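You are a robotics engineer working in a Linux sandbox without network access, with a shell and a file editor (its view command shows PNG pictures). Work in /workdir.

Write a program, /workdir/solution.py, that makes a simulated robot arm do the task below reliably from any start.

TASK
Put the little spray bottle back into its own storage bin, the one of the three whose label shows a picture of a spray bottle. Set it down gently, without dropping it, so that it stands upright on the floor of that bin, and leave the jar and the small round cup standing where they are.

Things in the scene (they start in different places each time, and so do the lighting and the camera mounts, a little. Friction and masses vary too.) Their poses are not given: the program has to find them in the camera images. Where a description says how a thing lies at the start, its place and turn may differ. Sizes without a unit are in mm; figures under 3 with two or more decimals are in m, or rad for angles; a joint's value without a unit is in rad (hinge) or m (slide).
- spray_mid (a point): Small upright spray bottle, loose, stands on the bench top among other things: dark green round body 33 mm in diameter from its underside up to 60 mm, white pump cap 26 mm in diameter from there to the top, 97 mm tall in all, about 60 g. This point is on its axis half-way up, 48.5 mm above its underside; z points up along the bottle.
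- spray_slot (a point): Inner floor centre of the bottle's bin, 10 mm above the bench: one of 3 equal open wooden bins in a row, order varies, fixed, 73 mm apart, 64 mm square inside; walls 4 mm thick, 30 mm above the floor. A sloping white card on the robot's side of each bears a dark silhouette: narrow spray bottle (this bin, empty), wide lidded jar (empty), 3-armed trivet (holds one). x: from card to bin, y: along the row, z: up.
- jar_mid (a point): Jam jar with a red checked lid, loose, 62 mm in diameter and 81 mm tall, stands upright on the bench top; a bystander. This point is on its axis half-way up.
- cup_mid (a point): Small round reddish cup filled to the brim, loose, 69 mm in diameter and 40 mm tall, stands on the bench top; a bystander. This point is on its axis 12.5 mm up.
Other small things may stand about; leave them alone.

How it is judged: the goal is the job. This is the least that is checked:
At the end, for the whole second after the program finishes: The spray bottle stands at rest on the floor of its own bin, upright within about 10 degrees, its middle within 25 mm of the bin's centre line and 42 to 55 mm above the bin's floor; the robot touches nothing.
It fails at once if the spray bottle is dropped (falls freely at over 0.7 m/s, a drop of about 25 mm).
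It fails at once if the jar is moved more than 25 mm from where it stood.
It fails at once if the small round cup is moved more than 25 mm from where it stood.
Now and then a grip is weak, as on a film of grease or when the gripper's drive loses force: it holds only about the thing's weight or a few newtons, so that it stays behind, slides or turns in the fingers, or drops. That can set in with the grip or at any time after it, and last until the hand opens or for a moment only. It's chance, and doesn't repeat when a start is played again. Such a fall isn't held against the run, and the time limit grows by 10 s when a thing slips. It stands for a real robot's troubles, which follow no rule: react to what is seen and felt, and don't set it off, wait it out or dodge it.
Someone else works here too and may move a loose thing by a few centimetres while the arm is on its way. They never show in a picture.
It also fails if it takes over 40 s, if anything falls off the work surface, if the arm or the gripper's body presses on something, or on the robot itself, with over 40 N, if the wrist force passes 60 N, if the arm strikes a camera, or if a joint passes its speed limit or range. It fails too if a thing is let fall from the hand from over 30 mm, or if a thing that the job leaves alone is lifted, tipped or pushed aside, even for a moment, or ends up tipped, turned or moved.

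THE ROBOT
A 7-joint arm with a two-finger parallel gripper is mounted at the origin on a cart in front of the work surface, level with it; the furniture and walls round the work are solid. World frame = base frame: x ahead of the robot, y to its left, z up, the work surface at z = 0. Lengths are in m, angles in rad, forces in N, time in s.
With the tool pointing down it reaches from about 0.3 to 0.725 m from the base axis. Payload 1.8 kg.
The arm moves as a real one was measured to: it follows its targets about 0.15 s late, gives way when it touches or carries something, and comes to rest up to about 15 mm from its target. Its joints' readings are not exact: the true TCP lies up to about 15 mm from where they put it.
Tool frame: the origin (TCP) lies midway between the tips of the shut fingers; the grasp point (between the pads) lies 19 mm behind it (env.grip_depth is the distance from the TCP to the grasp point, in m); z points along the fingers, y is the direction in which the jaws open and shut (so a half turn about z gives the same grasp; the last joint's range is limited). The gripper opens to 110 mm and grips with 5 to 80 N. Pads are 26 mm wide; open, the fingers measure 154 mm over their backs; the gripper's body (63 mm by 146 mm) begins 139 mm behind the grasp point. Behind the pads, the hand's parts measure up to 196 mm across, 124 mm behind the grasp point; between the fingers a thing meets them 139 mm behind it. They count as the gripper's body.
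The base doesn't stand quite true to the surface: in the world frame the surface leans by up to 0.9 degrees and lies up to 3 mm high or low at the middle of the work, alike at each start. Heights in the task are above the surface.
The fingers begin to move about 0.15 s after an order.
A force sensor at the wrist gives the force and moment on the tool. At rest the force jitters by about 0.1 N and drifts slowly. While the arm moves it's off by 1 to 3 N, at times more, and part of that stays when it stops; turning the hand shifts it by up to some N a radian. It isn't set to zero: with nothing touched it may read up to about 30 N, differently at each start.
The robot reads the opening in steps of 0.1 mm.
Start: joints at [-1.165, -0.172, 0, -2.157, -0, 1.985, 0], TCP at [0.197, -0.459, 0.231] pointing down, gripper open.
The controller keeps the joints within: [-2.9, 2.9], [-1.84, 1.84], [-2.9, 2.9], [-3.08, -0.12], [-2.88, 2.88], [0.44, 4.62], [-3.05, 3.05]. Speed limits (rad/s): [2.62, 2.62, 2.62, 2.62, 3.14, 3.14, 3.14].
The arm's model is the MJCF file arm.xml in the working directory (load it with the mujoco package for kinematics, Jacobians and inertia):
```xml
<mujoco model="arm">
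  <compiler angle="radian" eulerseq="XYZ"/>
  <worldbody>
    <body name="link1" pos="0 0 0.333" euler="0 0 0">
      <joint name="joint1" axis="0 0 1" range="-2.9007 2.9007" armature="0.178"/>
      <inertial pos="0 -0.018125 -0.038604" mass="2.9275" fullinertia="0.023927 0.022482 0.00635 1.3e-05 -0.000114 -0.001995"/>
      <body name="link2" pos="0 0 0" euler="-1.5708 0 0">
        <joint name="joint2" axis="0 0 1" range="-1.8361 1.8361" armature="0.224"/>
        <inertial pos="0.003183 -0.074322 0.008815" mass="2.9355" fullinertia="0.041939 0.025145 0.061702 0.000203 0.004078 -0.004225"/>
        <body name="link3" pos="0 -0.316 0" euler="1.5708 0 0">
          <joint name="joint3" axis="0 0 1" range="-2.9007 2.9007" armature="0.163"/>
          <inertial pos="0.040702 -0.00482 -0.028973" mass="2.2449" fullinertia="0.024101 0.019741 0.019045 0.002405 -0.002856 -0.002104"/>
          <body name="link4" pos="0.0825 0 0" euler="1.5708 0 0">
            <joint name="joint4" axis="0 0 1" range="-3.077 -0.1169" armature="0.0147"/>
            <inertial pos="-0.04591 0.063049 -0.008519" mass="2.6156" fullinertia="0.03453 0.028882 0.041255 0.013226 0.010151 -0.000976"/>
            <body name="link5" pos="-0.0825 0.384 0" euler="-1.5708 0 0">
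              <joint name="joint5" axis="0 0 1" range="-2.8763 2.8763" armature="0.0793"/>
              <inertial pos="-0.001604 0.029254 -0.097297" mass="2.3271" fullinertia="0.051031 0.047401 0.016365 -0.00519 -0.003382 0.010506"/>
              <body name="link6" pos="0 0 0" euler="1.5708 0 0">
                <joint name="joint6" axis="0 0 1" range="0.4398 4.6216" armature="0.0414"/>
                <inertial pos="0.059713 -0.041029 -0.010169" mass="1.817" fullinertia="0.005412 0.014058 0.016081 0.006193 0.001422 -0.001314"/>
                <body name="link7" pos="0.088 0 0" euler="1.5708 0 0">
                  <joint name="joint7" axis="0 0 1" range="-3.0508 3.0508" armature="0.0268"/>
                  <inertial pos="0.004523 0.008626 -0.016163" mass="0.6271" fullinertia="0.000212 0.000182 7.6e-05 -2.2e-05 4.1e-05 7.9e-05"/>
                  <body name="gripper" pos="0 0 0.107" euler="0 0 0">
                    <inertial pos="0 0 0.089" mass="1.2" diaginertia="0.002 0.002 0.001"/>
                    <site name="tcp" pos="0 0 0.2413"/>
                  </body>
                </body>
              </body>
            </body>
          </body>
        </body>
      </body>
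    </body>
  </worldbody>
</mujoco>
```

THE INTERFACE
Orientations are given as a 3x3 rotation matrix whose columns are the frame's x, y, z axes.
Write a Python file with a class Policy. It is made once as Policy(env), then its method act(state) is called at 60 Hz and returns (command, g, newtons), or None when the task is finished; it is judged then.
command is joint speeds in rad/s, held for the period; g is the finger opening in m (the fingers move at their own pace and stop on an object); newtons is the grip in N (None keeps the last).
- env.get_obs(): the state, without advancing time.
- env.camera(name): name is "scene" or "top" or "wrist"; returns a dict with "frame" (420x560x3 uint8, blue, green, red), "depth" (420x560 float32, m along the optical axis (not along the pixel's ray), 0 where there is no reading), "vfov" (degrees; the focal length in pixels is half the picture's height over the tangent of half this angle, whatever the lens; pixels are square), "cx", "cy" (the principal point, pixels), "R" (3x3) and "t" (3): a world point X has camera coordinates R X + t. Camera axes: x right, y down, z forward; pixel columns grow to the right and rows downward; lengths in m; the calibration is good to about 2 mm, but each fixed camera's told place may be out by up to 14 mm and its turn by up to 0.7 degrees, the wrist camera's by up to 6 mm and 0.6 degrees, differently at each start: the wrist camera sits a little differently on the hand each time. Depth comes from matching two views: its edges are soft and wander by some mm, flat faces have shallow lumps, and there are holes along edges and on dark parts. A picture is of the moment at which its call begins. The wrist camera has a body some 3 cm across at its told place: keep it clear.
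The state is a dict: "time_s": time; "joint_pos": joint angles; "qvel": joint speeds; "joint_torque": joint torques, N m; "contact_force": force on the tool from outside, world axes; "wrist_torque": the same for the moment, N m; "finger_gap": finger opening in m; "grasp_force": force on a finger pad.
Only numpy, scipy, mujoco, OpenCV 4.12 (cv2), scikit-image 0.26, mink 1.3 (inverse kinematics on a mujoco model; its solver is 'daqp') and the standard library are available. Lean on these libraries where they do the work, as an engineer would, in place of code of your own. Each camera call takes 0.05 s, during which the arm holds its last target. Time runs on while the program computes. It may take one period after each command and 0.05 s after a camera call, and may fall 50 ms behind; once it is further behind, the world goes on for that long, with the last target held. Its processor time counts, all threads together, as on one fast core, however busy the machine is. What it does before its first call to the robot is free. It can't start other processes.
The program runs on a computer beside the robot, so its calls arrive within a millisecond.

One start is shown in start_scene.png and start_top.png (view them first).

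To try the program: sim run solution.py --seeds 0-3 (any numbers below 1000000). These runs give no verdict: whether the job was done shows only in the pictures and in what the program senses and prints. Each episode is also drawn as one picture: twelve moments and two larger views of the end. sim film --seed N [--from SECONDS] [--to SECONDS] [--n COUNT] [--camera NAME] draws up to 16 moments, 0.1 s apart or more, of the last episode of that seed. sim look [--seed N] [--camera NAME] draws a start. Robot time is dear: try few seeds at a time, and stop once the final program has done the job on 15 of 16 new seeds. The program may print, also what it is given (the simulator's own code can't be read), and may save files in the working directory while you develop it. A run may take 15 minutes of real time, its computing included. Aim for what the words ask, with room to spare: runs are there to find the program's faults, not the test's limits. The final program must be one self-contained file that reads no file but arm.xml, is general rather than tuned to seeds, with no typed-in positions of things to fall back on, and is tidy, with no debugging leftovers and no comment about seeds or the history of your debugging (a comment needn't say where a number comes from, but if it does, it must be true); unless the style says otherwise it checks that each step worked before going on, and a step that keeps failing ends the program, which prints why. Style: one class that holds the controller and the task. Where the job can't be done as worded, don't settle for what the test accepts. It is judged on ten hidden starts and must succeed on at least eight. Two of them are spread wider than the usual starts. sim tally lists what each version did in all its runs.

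View /workdir/start_scene.png

View /workdir/start_top.png

```bash
cd /workdir; ls -la; sim --help; sim run --help; sim look --help; sim film --help; nproc
```

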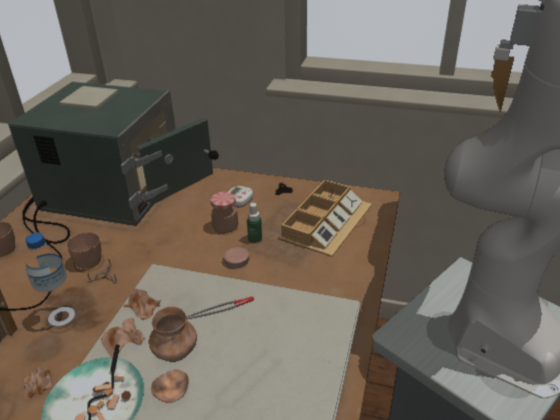

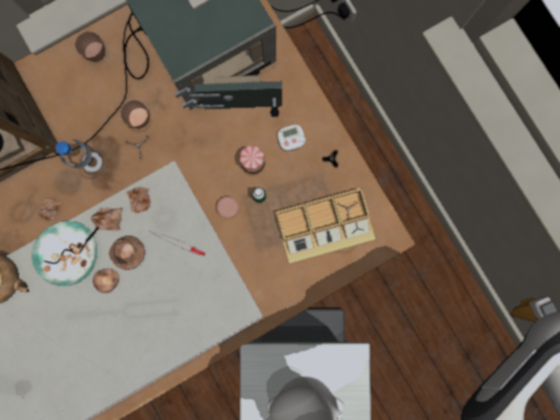

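```text
total 532
drwxr-xr-x  3 agent agent   4096 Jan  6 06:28 .
drwxr-xr-x 23 root  root    4096 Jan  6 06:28 ..
-rw-r--r--  1 agent agent   2520 Jan  1  1970 arm.xml
drwxr-xr-x  2 agent agent   4096 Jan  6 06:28 pics
-rw-r--r--  1 agent agent 240584 Jan  1  1970 start_scene.png
-rw-r--r--  1 agent agent 282628 Jan  1  1970 start_top.png
usage: sim [-h] {run,look,film,tally} ...

positional arguments:
  {run,look,film,tally}

options:
  -h, --help            show this help message and exit
usage: sim run [-h] [--seeds SEEDS] [--film] program

positional arguments:
  program

options:
  -h, --help     show this help message and exit
  --seeds SEEDS
  --film
usage: sim look [-h] [--seed SEED] [--camera CAMERA]

options:
  -h, --help       show this help message and exit
  --seed SEED
  --camera CAMERA
usage: sim film [-h] [--seed SEED] [--from START] [--to STOP] [--n N]
                [--camera CAMERA]

options:
  -h, --help       show this help message and exit
  --seed SEED
  --from START
  --to STOP
  --n N
  --camera CAMERA
4
```

```bash
cd /workdir; mkdir -p data; cat > grab.py <<'E'
import numpy as np, pickle, time, os
class Policy:
    def __init__(s, env):
        s.env=env
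        d={n:env.camera(n) for n in ("scene","top","wrist")}
        d['obs']=env.get_obs()
        n=len(os.listdir('data'))
        pickle.dump(d,open('data/s%03d_%d.pkl'%(n,os.getpid()),'wb'))
        print(d['obs'], env.grip_depth, [a for a in dir(env) if not a.startswith('_')])
        for n in ("scene","top","wrist"):
            c=d[n]; print(n,c['vfov'],c['cx'],c['cy'],-c['R'].T@c['t'],c['R'])
    def act(s,st): return None
E
time sim run grab.py --seeds 0-7; ls data pics
```

```text
seed 0: ran (1.45 s)
  peaks (forces smoothed over 0.04 s; joint_speed as a share of its limit): {'wrist_N': 0.05, 'joint_speed': 0.0}
  printed:
    {'time_s': 0.15, 'joint_pos': array([-1.16499265e+00, -1.72683747e-01, -7.97704205e-07, -2.15918044e+00,
           -7.08583628e-06,  1.98526874e+00,  1.36260014e-06]), 'qvel': array([-5.48804777e-04, -4.22824051e-05, -4.61143709e-04, -1.76377412e-04,
           -5.57407980e-05, -4.87479391e-04, -5.06862808e-04]), 'joint_torque': array([  0.24326175, -27.07182941,   0.1206266 ,  25.42907093,
             0.75761353,   2.67721673,   0.06907556]), 'contact_force': array([  8.1352688 ,  16.00580098, -26.71264112]), 'wrist_torque': array([ 0.50362048, -0.02082766,  0.13018706]), 'grasp_force': 0.0, 'finger_gap': 0.11045999999999999} 0.0189 ['Unreachable', 'camera', 'get_obs', 'grip_depth']
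    scene 42.214590354529356 278.7673426893074 210.89293657904037 [-0.23979161  0.74882911  0.75113453] [[-0.71541342 -0.69856161 -0.01397581]
     [-0.39288762  0.41874512 -0.81871353]
     [ 0.57777414 -0.58022772 -0.57403209]]
    top 42.088411160238294 273.9670116112471 204.81601001948798 [0.3968212  0.09676136 1.38008978] [[-0.00298226 -0.99996543  0.00776141]
     [-0.99707262  0.00238046 -0.0764233 ]
     [ 0.07640218 -0.0079666  -0.99704525]]
    wrist 57.246428487817745 280.0796111851479 213.62348854966385 [ 0.21733586 -0.52266277  0.45126916] [[-9.19273082e-01 -3.93620134e-01  4.36560361e-04]
     [-3.85481655e-01  9.00489480e-01  2.01302236e-01]
     [-7.96297313e-02  1.84883441e-01 -9.79529080e-01]]
seed 1: ran (1.45 s)
  peaks (forces smoothed over 0.04 s; joint_speed as a share of its limit): {'wrist_N': 0.05, 'joint_speed': 0.0}
  printed:
    {'time_s': 0.15, 'joint_pos': array([-1.16500441e+00, -1.72694708e-01,  1.29973267e-06, -2.15918650e+00,
           -3.06589109e-06,  1.98527322e+00, -1.10298695e-07]), 'qvel': array([ 2.41993478e-04, -1.15859582e-03, -4.09373051e-04, -7.89071119e-05,
            4.48979065e-04,  2.52315792e-04,  2.25764905e-04]), 'joint_torque': array([  0.24442993, -27.07284293,   0.1149465 ,  25.42846069,
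             0.75129907,   2.68648377,   0.07153078]), 'contact_force': array([  2.48869237, -14.96393104,  -6.84514791]), 'wrist_torque': array([ 0.0244224 , -0.00354395,  0.00018315]), 'grasp_force': 0.0, 'finger_gap': 0.11045999999999999} 0.0189 ['Unreachable', 'camera', 'get_obs', 'grip_depth']
    scene 42.214590354529356 278.7673426893074 210.89293657904037 [-0.2201948   0.76951627  0.74586825] [[-0.68252183 -0.73086369  0.00148854]
     [-0.41759143  0.38829737 -0.82148801]
     [ 0.59981777 -0.5613051  -0.57022384]]
    top 42.088411160238294 273.9670116112471 204.81601001948798 [0.38662925 0.08901826 1.36937556] [[-0.01897328 -0.99979555  0.00699039]
     [-0.9984377   0.01857907 -0.05269699]
     [ 0.05255634 -0.00797931 -0.99858608]]
    wrist 57.246428487817745 280.0796111851479 213.62348854966385 [ 0.21733824 -0.52266179  0.45127401] [[-9.19273082e-01 -3.93620134e-01  4.36560361e-04]
     [-3.85481655e-01  9.00489480e-01  2.01302236e-01]
     [-7.96297313e-02  1.84883441e-01 -9.79529080e-01]]
seed 2: ran (1.45 s)
  peaks (forces smoothed over 0.04 s; joint_speed as a share of its limit): {'wrist_N': 0.05, 'joint_speed': 0.0}
  printed:
    {'time_s': 0.15, 'joint_pos': array([-1.16499112e+00, -1.72691297e-01,  7.93320918e-06, -2.15919303e+00,
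            1.74284730e-06,  1.98526684e+00,  9.14585482e-06]), 'qvel': array([-0.00103839,  0.00056014,  0.00027368,  0.00027383, -0.00076697,
            0.00016445, -0.0012316 ]), 'joint_torque': array([  0.24342551, -27.07258165,   0.11783043,  25.4274907 ,
             0.74736261,   2.6844599 ,   0.06625005]), 'contact_force': array([ -0.63860584,  -5.86135703, -22.82328377]), 'wrist_torque': array([ 0.16936357, -0.3440606 ,  0.07027721]), 'grasp_force': 0.0, 'finger_gap': 0.11045999999999999} 0.0189 ['Unreachable', 'camera', 'get_obs', 'grip_depth']
    scene 42.214590354529356 278.7673426893074 210.89293657904037 [-0.24701558  0.75497944  0.75180327] [[-0.69033319 -0.7234647   0.00623774]
     [-0.42032309  0.39402687 -0.8173563 ]
     [ 0.5888706  -0.56687005 -0.57609875]]
    top 42.088411160238294 273.9670116112471 204.81601001948798 [0.38017427 0.07792223 1.40730313] [[-3.06516161e-02 -9.99529993e-01 -5.21145328e-04]
     [-9.96518242e-01  3.05996950e-02 -7.75567663e-02]
     [ 7.75362610e-02 -1.85790940e-03 -9.96987802e-01]]
    wrist 57.246428487817745 280.0796111851479 213.62348854966385 [ 0.21733968 -0.52265341  0.45127845] [[-9.19273082e-01 -3.93620134e-01  4.36560361e-04]
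     [-3.85481655e-01  9.00489480e-01  2.01302236e-01]
     [-7.96297313e-02  1.84883441e-01 -9.79529080e-01]]
seed 3: ran (1.45 s)
  peaks (forces smoothed over 0.04 s; joint_speed as a share of its limit): {'wrist_N': 0.05, 'joint_speed': 0.0}
  printed:
    {'time_s': 0.15, 'joint_pos': array([-1.16498934e+00, -1.72669369e-01,  3.53282717e-06, -2.15919517e+00,
           -1.78573135e-06,  1.98525864e+00, -1.26893231e-06]), 'qvel': array([-0.00045519, -0.00032064,  0.00019537,  0.00031237,  0.00061734,
            0.0004682 ,  0.00031675]), 'joint_torque': array([  0.24353459, -27.0750533 ,   0.1181756 ,  25.42876717,
             0.75371056,   2.67575377,   0.06218806]), 'contact_force': array([ 7.46524632, -0.16076866,  0.44777703]), 'wrist_torque': array([-0.0099242 , -0.09426489,  0.0508213 ]), 'grasp_force': 0.0, 'finger_gap': 0.11045999999999999} 0.0189 ['Unreachable', 'camera', 'get_obs', 'grip_depth']
    scene 42.214590354529356 278.7673426893074 210.89293657904037 [-0.23482688  0.76849426  0.75647215] [[-0.67408661 -0.73804984  0.02982752]
     [-0.43527239  0.36427617 -0.82331089]
     [ 0.59677901 -0.56796594 -0.5668064 ]]
    top 42.088411160238294 273.9670116112471 204.81601001948798 [0.39444689 0.07794833 1.40043389] [[-0.0121552  -0.99989508  0.00787969]
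     [-0.99812149  0.01165965 -0.06014605]
     [ 0.06004786 -0.00859598 -0.99815849]]
    wrist 57.246428487817745 280.0796111851479 213.62348854966385 [ 0.21733716 -0.52266025  0.45127216] [[-9.19273082e-01 -3.93620134e-01  4.36560361e-04]
     [-3.85481655e-01  9.00489480e-01  2.01302236e-01]
     [-7.96297313e-02  1.84883441e-01 -9.79529080e-01]]
seed 4: ran (1.45 s)
  peaks (forces smoothed over 0.04 s; joint_speed as a share of its limit): {'wrist_N': 0.05, 'joint_speed': 0.0}
  printed:
    {'time_s': 0.15, 'joint_pos': array([-1.16499996e+00, -1.72686301e-01,  1.11267885e-05, -2.15917236e+00,
           -9.44838684e-06,  1.98525789e+00, -2.14525664e-06]), 'qvel': array([ 0.0003921 , -0.00019705,  0.00055246, -0.00033675, -0.00025678,
            0.0011504 , -0.0003038 ]), 'joint_torque': array([  0.24370237, -27.07846142,   0.11415941,  25.42759312,
             0.75335636,   2.68384371,   0.06563802]), 'contact_force': array([-18.38190962,  -1.43359255,  -5.52701463]), 'wrist_torque': array([-0.0850637 ,  0.4934186 ,  0.13106539]), 'grasp_force': 0.0, 'finger_gap': 0.11045999999999999} 0.0189 ['Unreachable', 'camera', 'get_obs', 'grip_depth']
    scene 42.214590354529356 278.7673426893074 210.89293657904037 [-0.22906814  0.77700181  0.77469303] [[-0.69119071 -0.72242108  0.01905751]
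     [-0.42950428  0.3894429  -0.81477623]
     [ 0.58118971 -0.57135104 -0.57946226]]
    top 42.088411160238294 273.9670116112471 204.81601001948798 [0.39041251 0.08601712 1.36247065] [[-0.03806673 -0.99920777  0.01160827]
     [-0.9961808   0.03703279 -0.07907201]
     [ 0.07857948 -0.01457394 -0.99680132]]
    wrist 57.246428487817745 280.0796111851479 213.62348854966385 [ 0.21733867 -0.52266404  0.45127448] [[-9.19273082e-01 -3.93620134e-01  4.36560361e-04]
     [-3.85481655e-01  9.00489480e-01  2.01302236e-01]
     [-7.96297313e-02  1.84883441e-01 -9.79529080e-01]]
seed 5: ran (1.45 s)
  peaks (forces smoothed over 0.04 s; joint_speed as a share of its limit): {'wrist_N': 0.05, 'joint_speed': 0.0}
  printed:
    {'time_s': 0.15, 'joint_pos': array([-1.16499595e+00, -1.72678016e-01, -2.95109277e-06, -2.15918436e+00,
            1.30791775e-05,  1.98527363e+00, -7.89465352e-06]), 'qvel': array([ 4.00526486e-04, -1.02294726e-03,  3.27174453e-05,  5.03320527e-04,
           -6.88302179e-04, -2.79287165e-04, -8.55868856e-05]), 'joint_torque': array([  0.24534267, -27.06876944,   0.1153827 ,  25.42746776,
             0.75062082,   2.68029124,   0.0682736 ]), 'contact_force': array([  3.70621595, -18.85695004,  -3.5486562 ]), 'wrist_torque': array([-1.27572292, -0.14847625, -0.52162461]), 'grasp_force': 0.0, 'finger_gap': 0.11045999999999999} 0.0189 ['Unreachable', 'camera', 'get_obs', 'grip_depth']
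    scene 42.214590354529356 278.7673426893074 210.89293657904037 [-0.22908644  0.7815311   0.74877992] [[-0.6837741  -0.72968545  0.00348274]
     [-0.40019114  0.37101178 -0.83797214]
     [ 0.61016394 -0.57437741 -0.5457019 ]]
    top 42.088411160238294 273.9670116112471 204.81601001948798 [0.36756766 0.0849701  1.39499473] [[-0.02518689 -0.99964234  0.00898943]
     [-0.99595432  0.02431603 -0.08650849]
     [ 0.08625896 -0.01113194 -0.99621056]]
    wrist 57.246428487817745 280.0796111851479 213.62348854966385 [ 0.21733818 -0.52265389  0.45127535] [[-9.19273082e-01 -3.93620134e-01  4.36560361e-04]
     [-3.85481655e-01  9.00489480e-01  2.01302236e-01]
     [-7.96297313e-02  1.84883441e-01 -9.79529080e-01]]
seed 6: ran (1.45 s)
  peaks (forces smoothed over 0.04 s; joint_speed as a share of its limit): {'wrist_N': 0.05, 'joint_speed': 0.0}
  printed:
    {'time_s': 0.15, 'joint_pos': array([-1.16500155e+00, -1.72685593e-01,  5.26023461e-06, -2.15918716e+00,
            5.97576224e-06,  1.98526826e+00, -1.57374678e-05]), 'qvel': array([ 2.79958101e-04, -4.64314767e-04,  1.42475452e-05,  1.10678813e-03,
           -1.68213791e-04, -4.27712115e-04,  2.00648764e-04]), 'joint_torque': array([  0.24055476, -27.07828389,   0.11165029,  25.42878033,
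             0.75224082,   2.68204898,   0.06197772]), 'contact_force': array([-8.3988921 , 21.14247717,  2.35482358]), 'wrist_torque': array([ 0.65353947,  0.31868765, -0.64907175]), 'grasp_force': 0.0, 'finger_gap': 0.11045999999999999} 0.0189 ['Unreachable', 'camera', 'get_obs', 'grip_depth']
    scene 42.214590354529356 278.7673426893074 210.89293657904037 [-0.2200174   0.78360061  0.77497862] [[-0.70062379 -0.71342035 -0.01255804]
     [-0.396067    0.4034818  -0.82482323]
     [ 0.59351262 -0.57291696 -0.56525121]]
    top 42.088411160238294 273.9670116112471 204.81601001948798 [0.37185595 0.0682882  1.40169833] [[ 0.02701577 -0.99960309  0.00798865]
     [-0.99688383 -0.02753306 -0.07392262]
     [ 0.07411323 -0.00596668 -0.99723198]]
    wrist 57.246428487817745 280.0796111851479 213.62348854966385 [ 0.21733796 -0.52266191  0.45127343] [[-9.19273082e-01 -3.93620134e-01  4.36560361e-04]
     [-3.85481655e-01  9.00489480e-01  2.01302236e-01]
     [-7.96297313e-02  1.84883441e-01 -9.79529080e-01]]
seed 7: ran (1.45 s)
  peaks (forces smoothed over 0.04 s; joint_speed as a share of its limit): {'wrist_N': 0.05, 'joint_speed': 0.0}
  printed:
    {'time_s': 0.15, 'joint_pos': array([-1.16501107e+00, -1.72679128e-01,  2.41926841e-07, -2.15918621e+00,
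           -2.07712003e-06,  1.98526941e+00, -1.64088482e-07]), 'qvel': array([-4.52979692e-04, -5.10376757e-04, -4.45344777e-04, -8.43977129e-05,
           -5.87835466e-04,  8.26779054e-04, -2.68785326e-05]), 'joint_torque': array([  0.24654103, -27.07790506,   0.12264837,  25.42737947,
             0.7554741 ,   2.68414607,   0.06849565]), 'contact_force': array([  4.39134453, -14.85473998,   1.62568114]), 'wrist_torque': array([-0.35881374, -0.11767315, -0.13631139]), 'grasp_force': 0.0, 'finger_gap': 0.11045999999999999} 0.0189 ['Unreachable', 'camera', 'get_obs', 'grip_depth']
    scene 42.214590354529356 278.7673426893074 210.89293657904037 [-0.25591822  0.76204843  0.74307738] [[-0.69142126 -0.72245125 -0.00091307]
     [-0.39402632  0.37816123 -0.83769764]
     [ 0.605541   -0.57884218 -0.54613352]]
    top 42.088411160238294 273.9670116112471 204.81601001948798 [0.38592958 0.0937077  1.3681413 ] [[-0.01209003 -0.99937956  0.03308068]
     [-0.99774761  0.00987405 -0.06634913]
     [ 0.06598132 -0.03380833 -0.99724794]]
    wrist 57.246428487817745 280.0796111851479 213.62348854966385 [ 0.21734072 -0.52266477  0.45127845] [[-9.19273082e-01 -3.93620134e-01  4.36560361e-04]
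     [-3.85481655e-01  9.00489480e-01  2.01302236e-01]
     [-7.96297313e-02  1.84883441e-01 -9.79529080e-01]]
8 run
data:
s000_911.pkl
s001_912.pkl
s002_910.pkl
s003_913.pkl
s004_946.pkl
s005_949.pkl
s006_952.pkl
s007_955.pkl

pics:

real	0m47.438s
user	0m0.048s
sys	0m0.009s
```

```bash
cd /workdir; ls pics . run* ; cat > v1.py <<'E'
import pickle,glob,cv2,numpy as np
fs=sorted(glob.glob('data/s*.pkl'))
T=[];S=[]
for f in fs:
    d=pickle.load(open(f,'rb'))
    T.append(cv2.resize(d['top']['frame'][60:320,170:430],None,fx=2,fy=2,interpolation=cv2.INTER_CUBIC))
    S.append(cv2.resize(d['scene']['frame'][110:310,160:420],None,fx=2,fy=2,interpolation=cv2.INTER_CUBIC))
cv2.imwrite('t.png',np.vstack([np.hstack(T[:4]),np.hstack(T[4:8])]))
cv2.imwrite('s.png',np.vstack([np.hstack(S[:4]),np.hstack(S[4:8])]))
E
python3 v1.py
```

View /workdir/t.png

View /workdir/s.png

```text
.:
arm.xml
data
grab.py
pics
start_scene.png
start_top.png

pics:
ls: cannot access 'run*': No such file or directory
```

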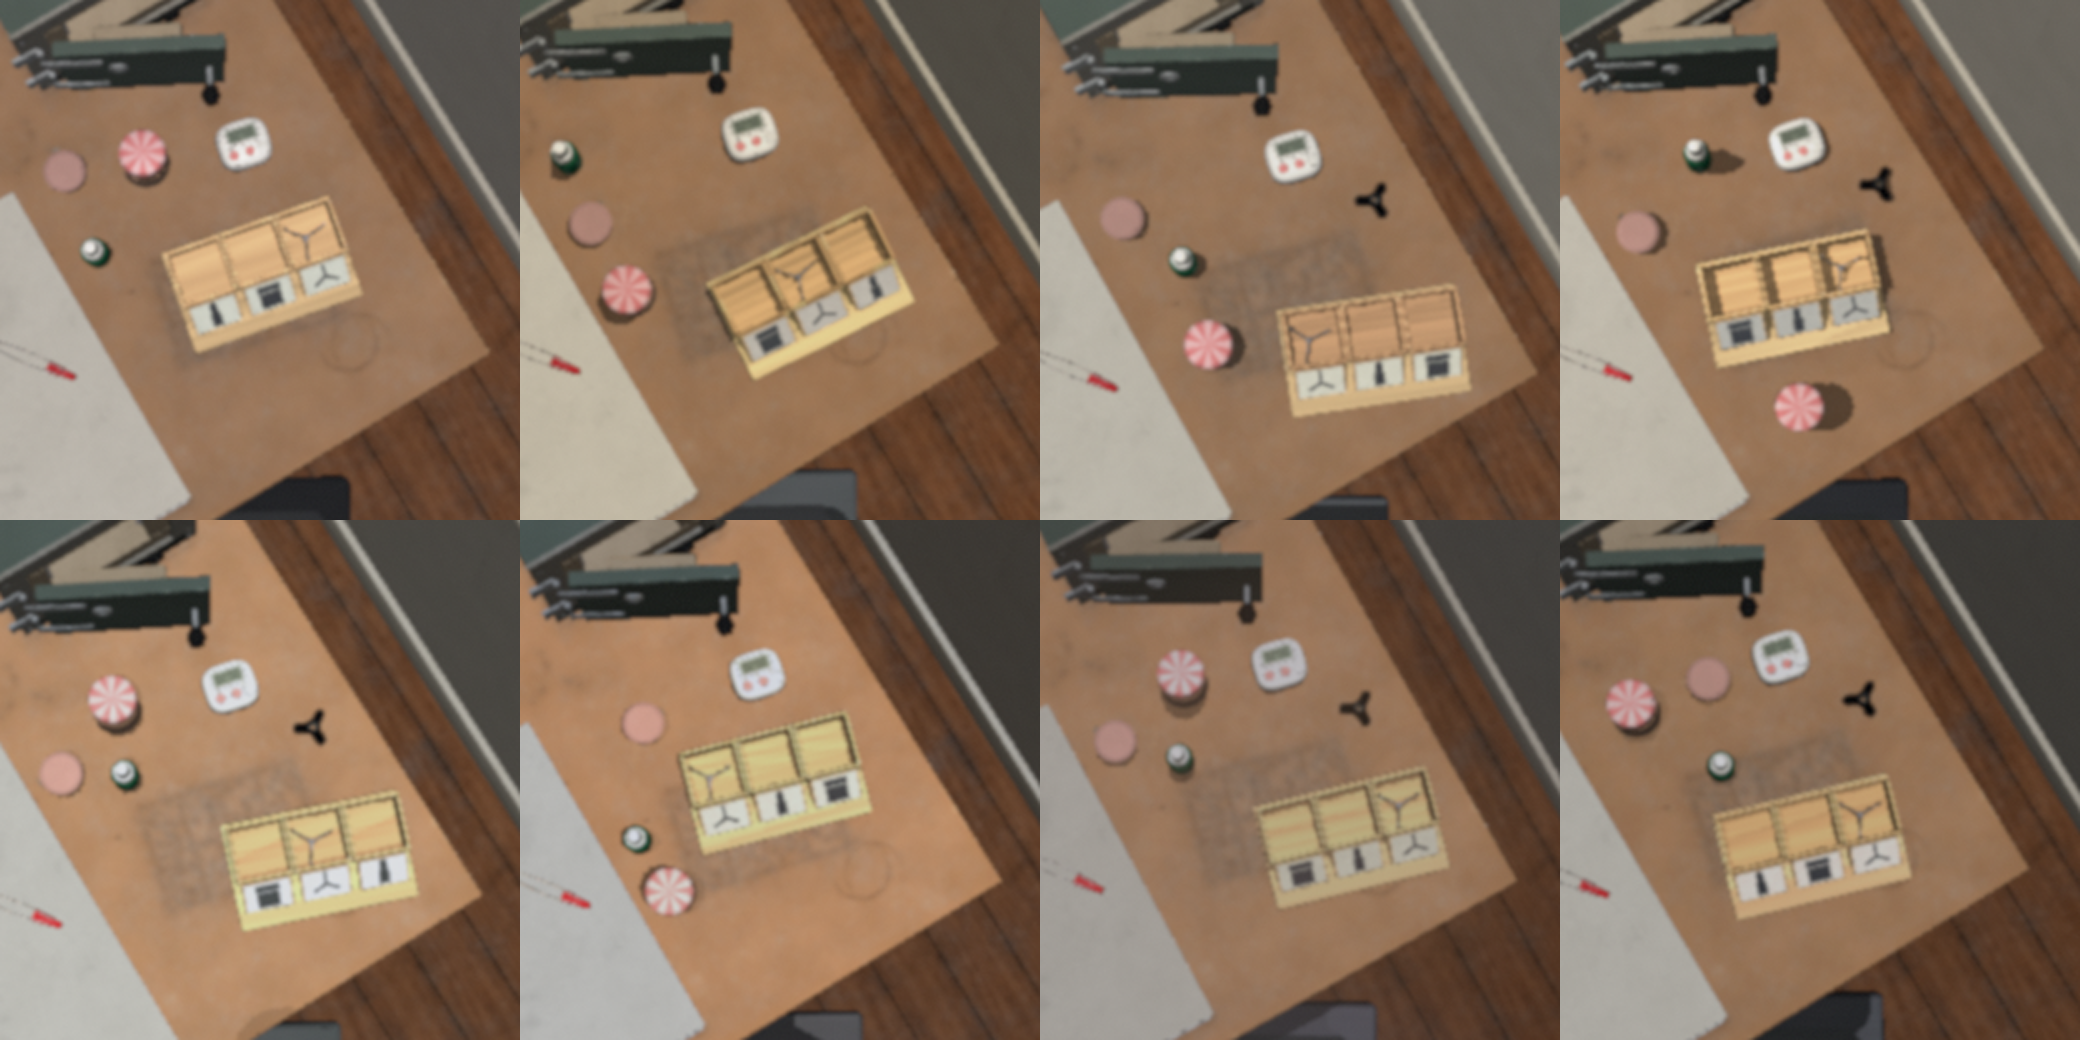

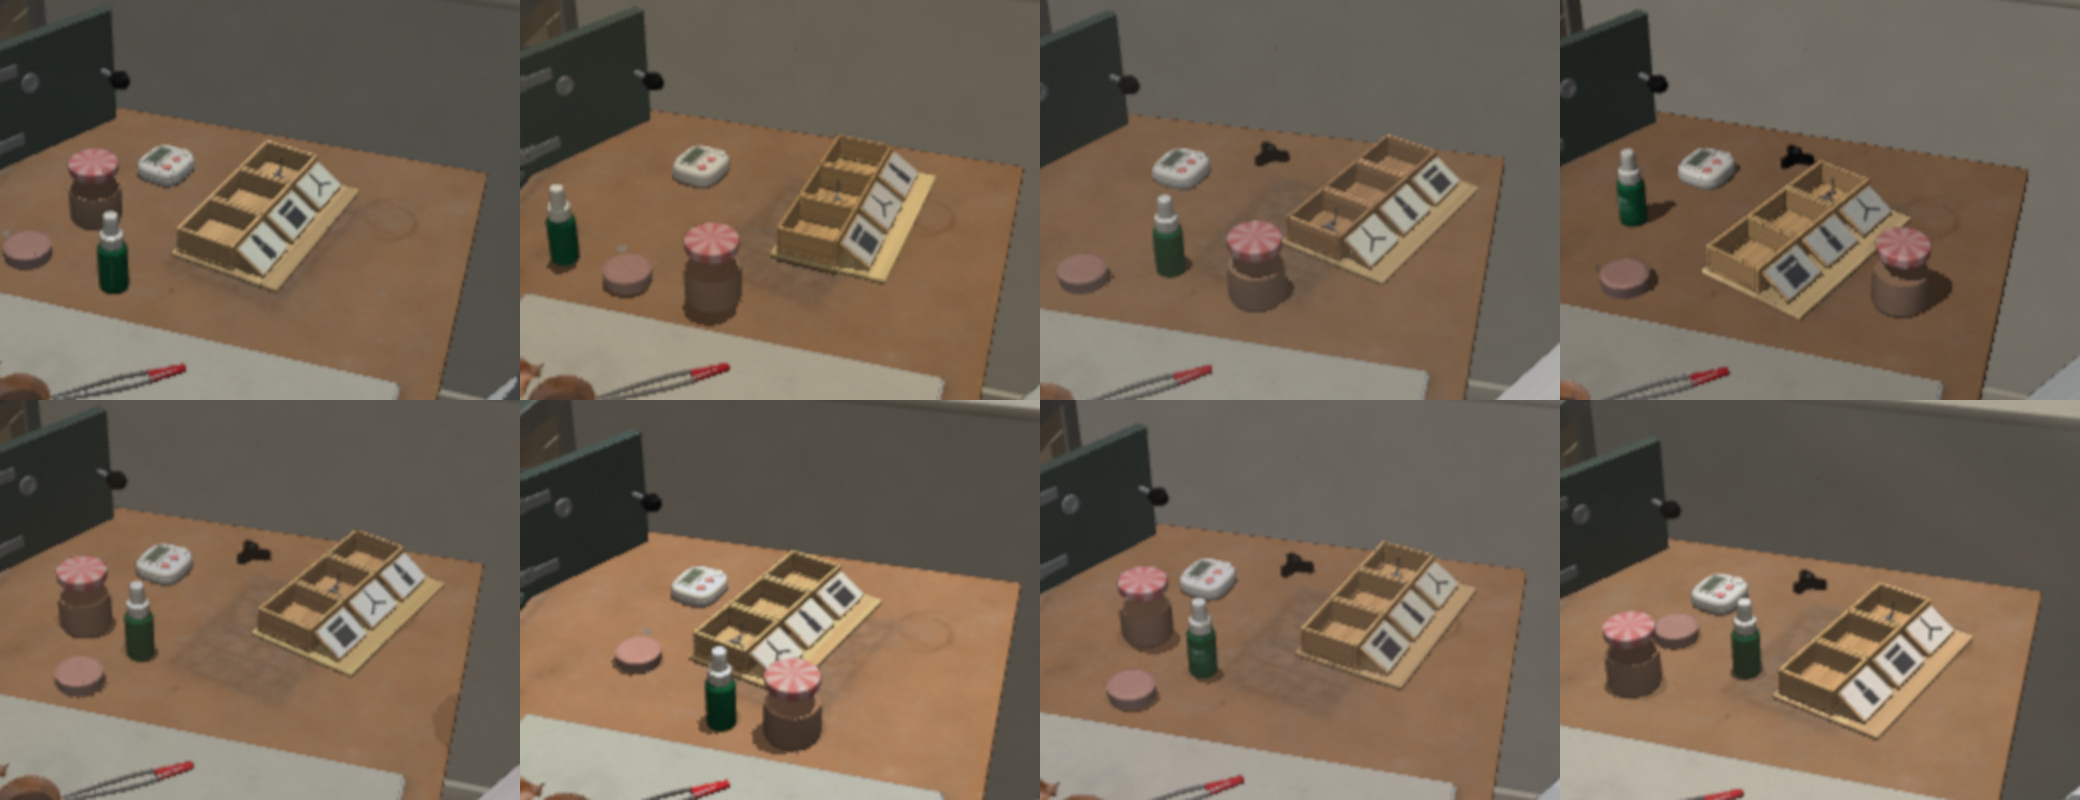

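```bash
cd /workdir; cat > u.py <<'E'
import pickle,glob,cv2,numpy as np
def cloud(c):
    h,w=c['depth'].shape; f=h/2/np.tan(np.radians(c['vfov'])/2)
    v,u=np.mgrid[:h,:w]; d=c['depth']
    P=np.dstack([(u-c['cx'])/f*d,(v-c['cy'])/f*d,d])
    return (P-c['t'])@c['R']
def hm(c,lo=-.02,hi=.12):
    z=cloud(c)[...,2]
    im=cv2.applyColorMap(np.uint8(np.clip((z-lo)/(hi-lo),0,1)*255),cv2.COLORMAP_TURBO); im[c['depth']==0]=0
    return im
E
cat > v2.py <<'E'
from u import *
fs=sorted(glob.glob('data/s*.pkl'))
d=pickle.load(open(fs[3],'rb'))
cv2.imwrite('t.png',np.vstack([np.hstack([d[n]['frame'] for n in ('scene','top','wrist')]),np.hstack([hm(d[n]) for n in ('scene','top')]+[hm(d['wrist'],0,.4)])]))
T=[]
for f in fs:
    d=pickle.load(open(f,'rb'))
    T.append(cv2.resize(hm(d['top'])[60:320,170:430],None,fx=2,fy=2,interpolation=cv2.INTER_NEAREST))
cv2.imwrite('s.png',np.vstack([np.hstack(T[:4]),np.hstack(T[4:8])]))
P=cloud(d['top'])
for u,v in [(250,165),(330,225),(280,95),(200,95),(275,110),(170,165),(410,240),(260,315),(240,90),(240,80)]: print(u,v,P[v,u])
E
python3 v2.py
```

View /workdir/t.png

View /workdir/s.png

```text
250 165 [ 0.57925929  0.10669159 -0.01123907]
330 225 [ 0.4235298  -0.09000195  0.02271952]
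280 95 [7.56713055e-01 2.85596010e-02 2.21152187e-04]
200 95 [0.72496166 0.219584   0.11949421]
275 110 [ 0.72041338  0.04140688 -0.00966874]
170 165 [ 0.5797001   0.30776189 -0.0036775 ]
410 240 [ 0.38302317 -0.51452288 -0.77232302]
260 315 [ 0.20259158  0.08523951 -0.00422737]
240 90 [0.73434269 0.12684409 0.12705259]
240 80 [0.73582209 0.12470738 0.20048409]
```

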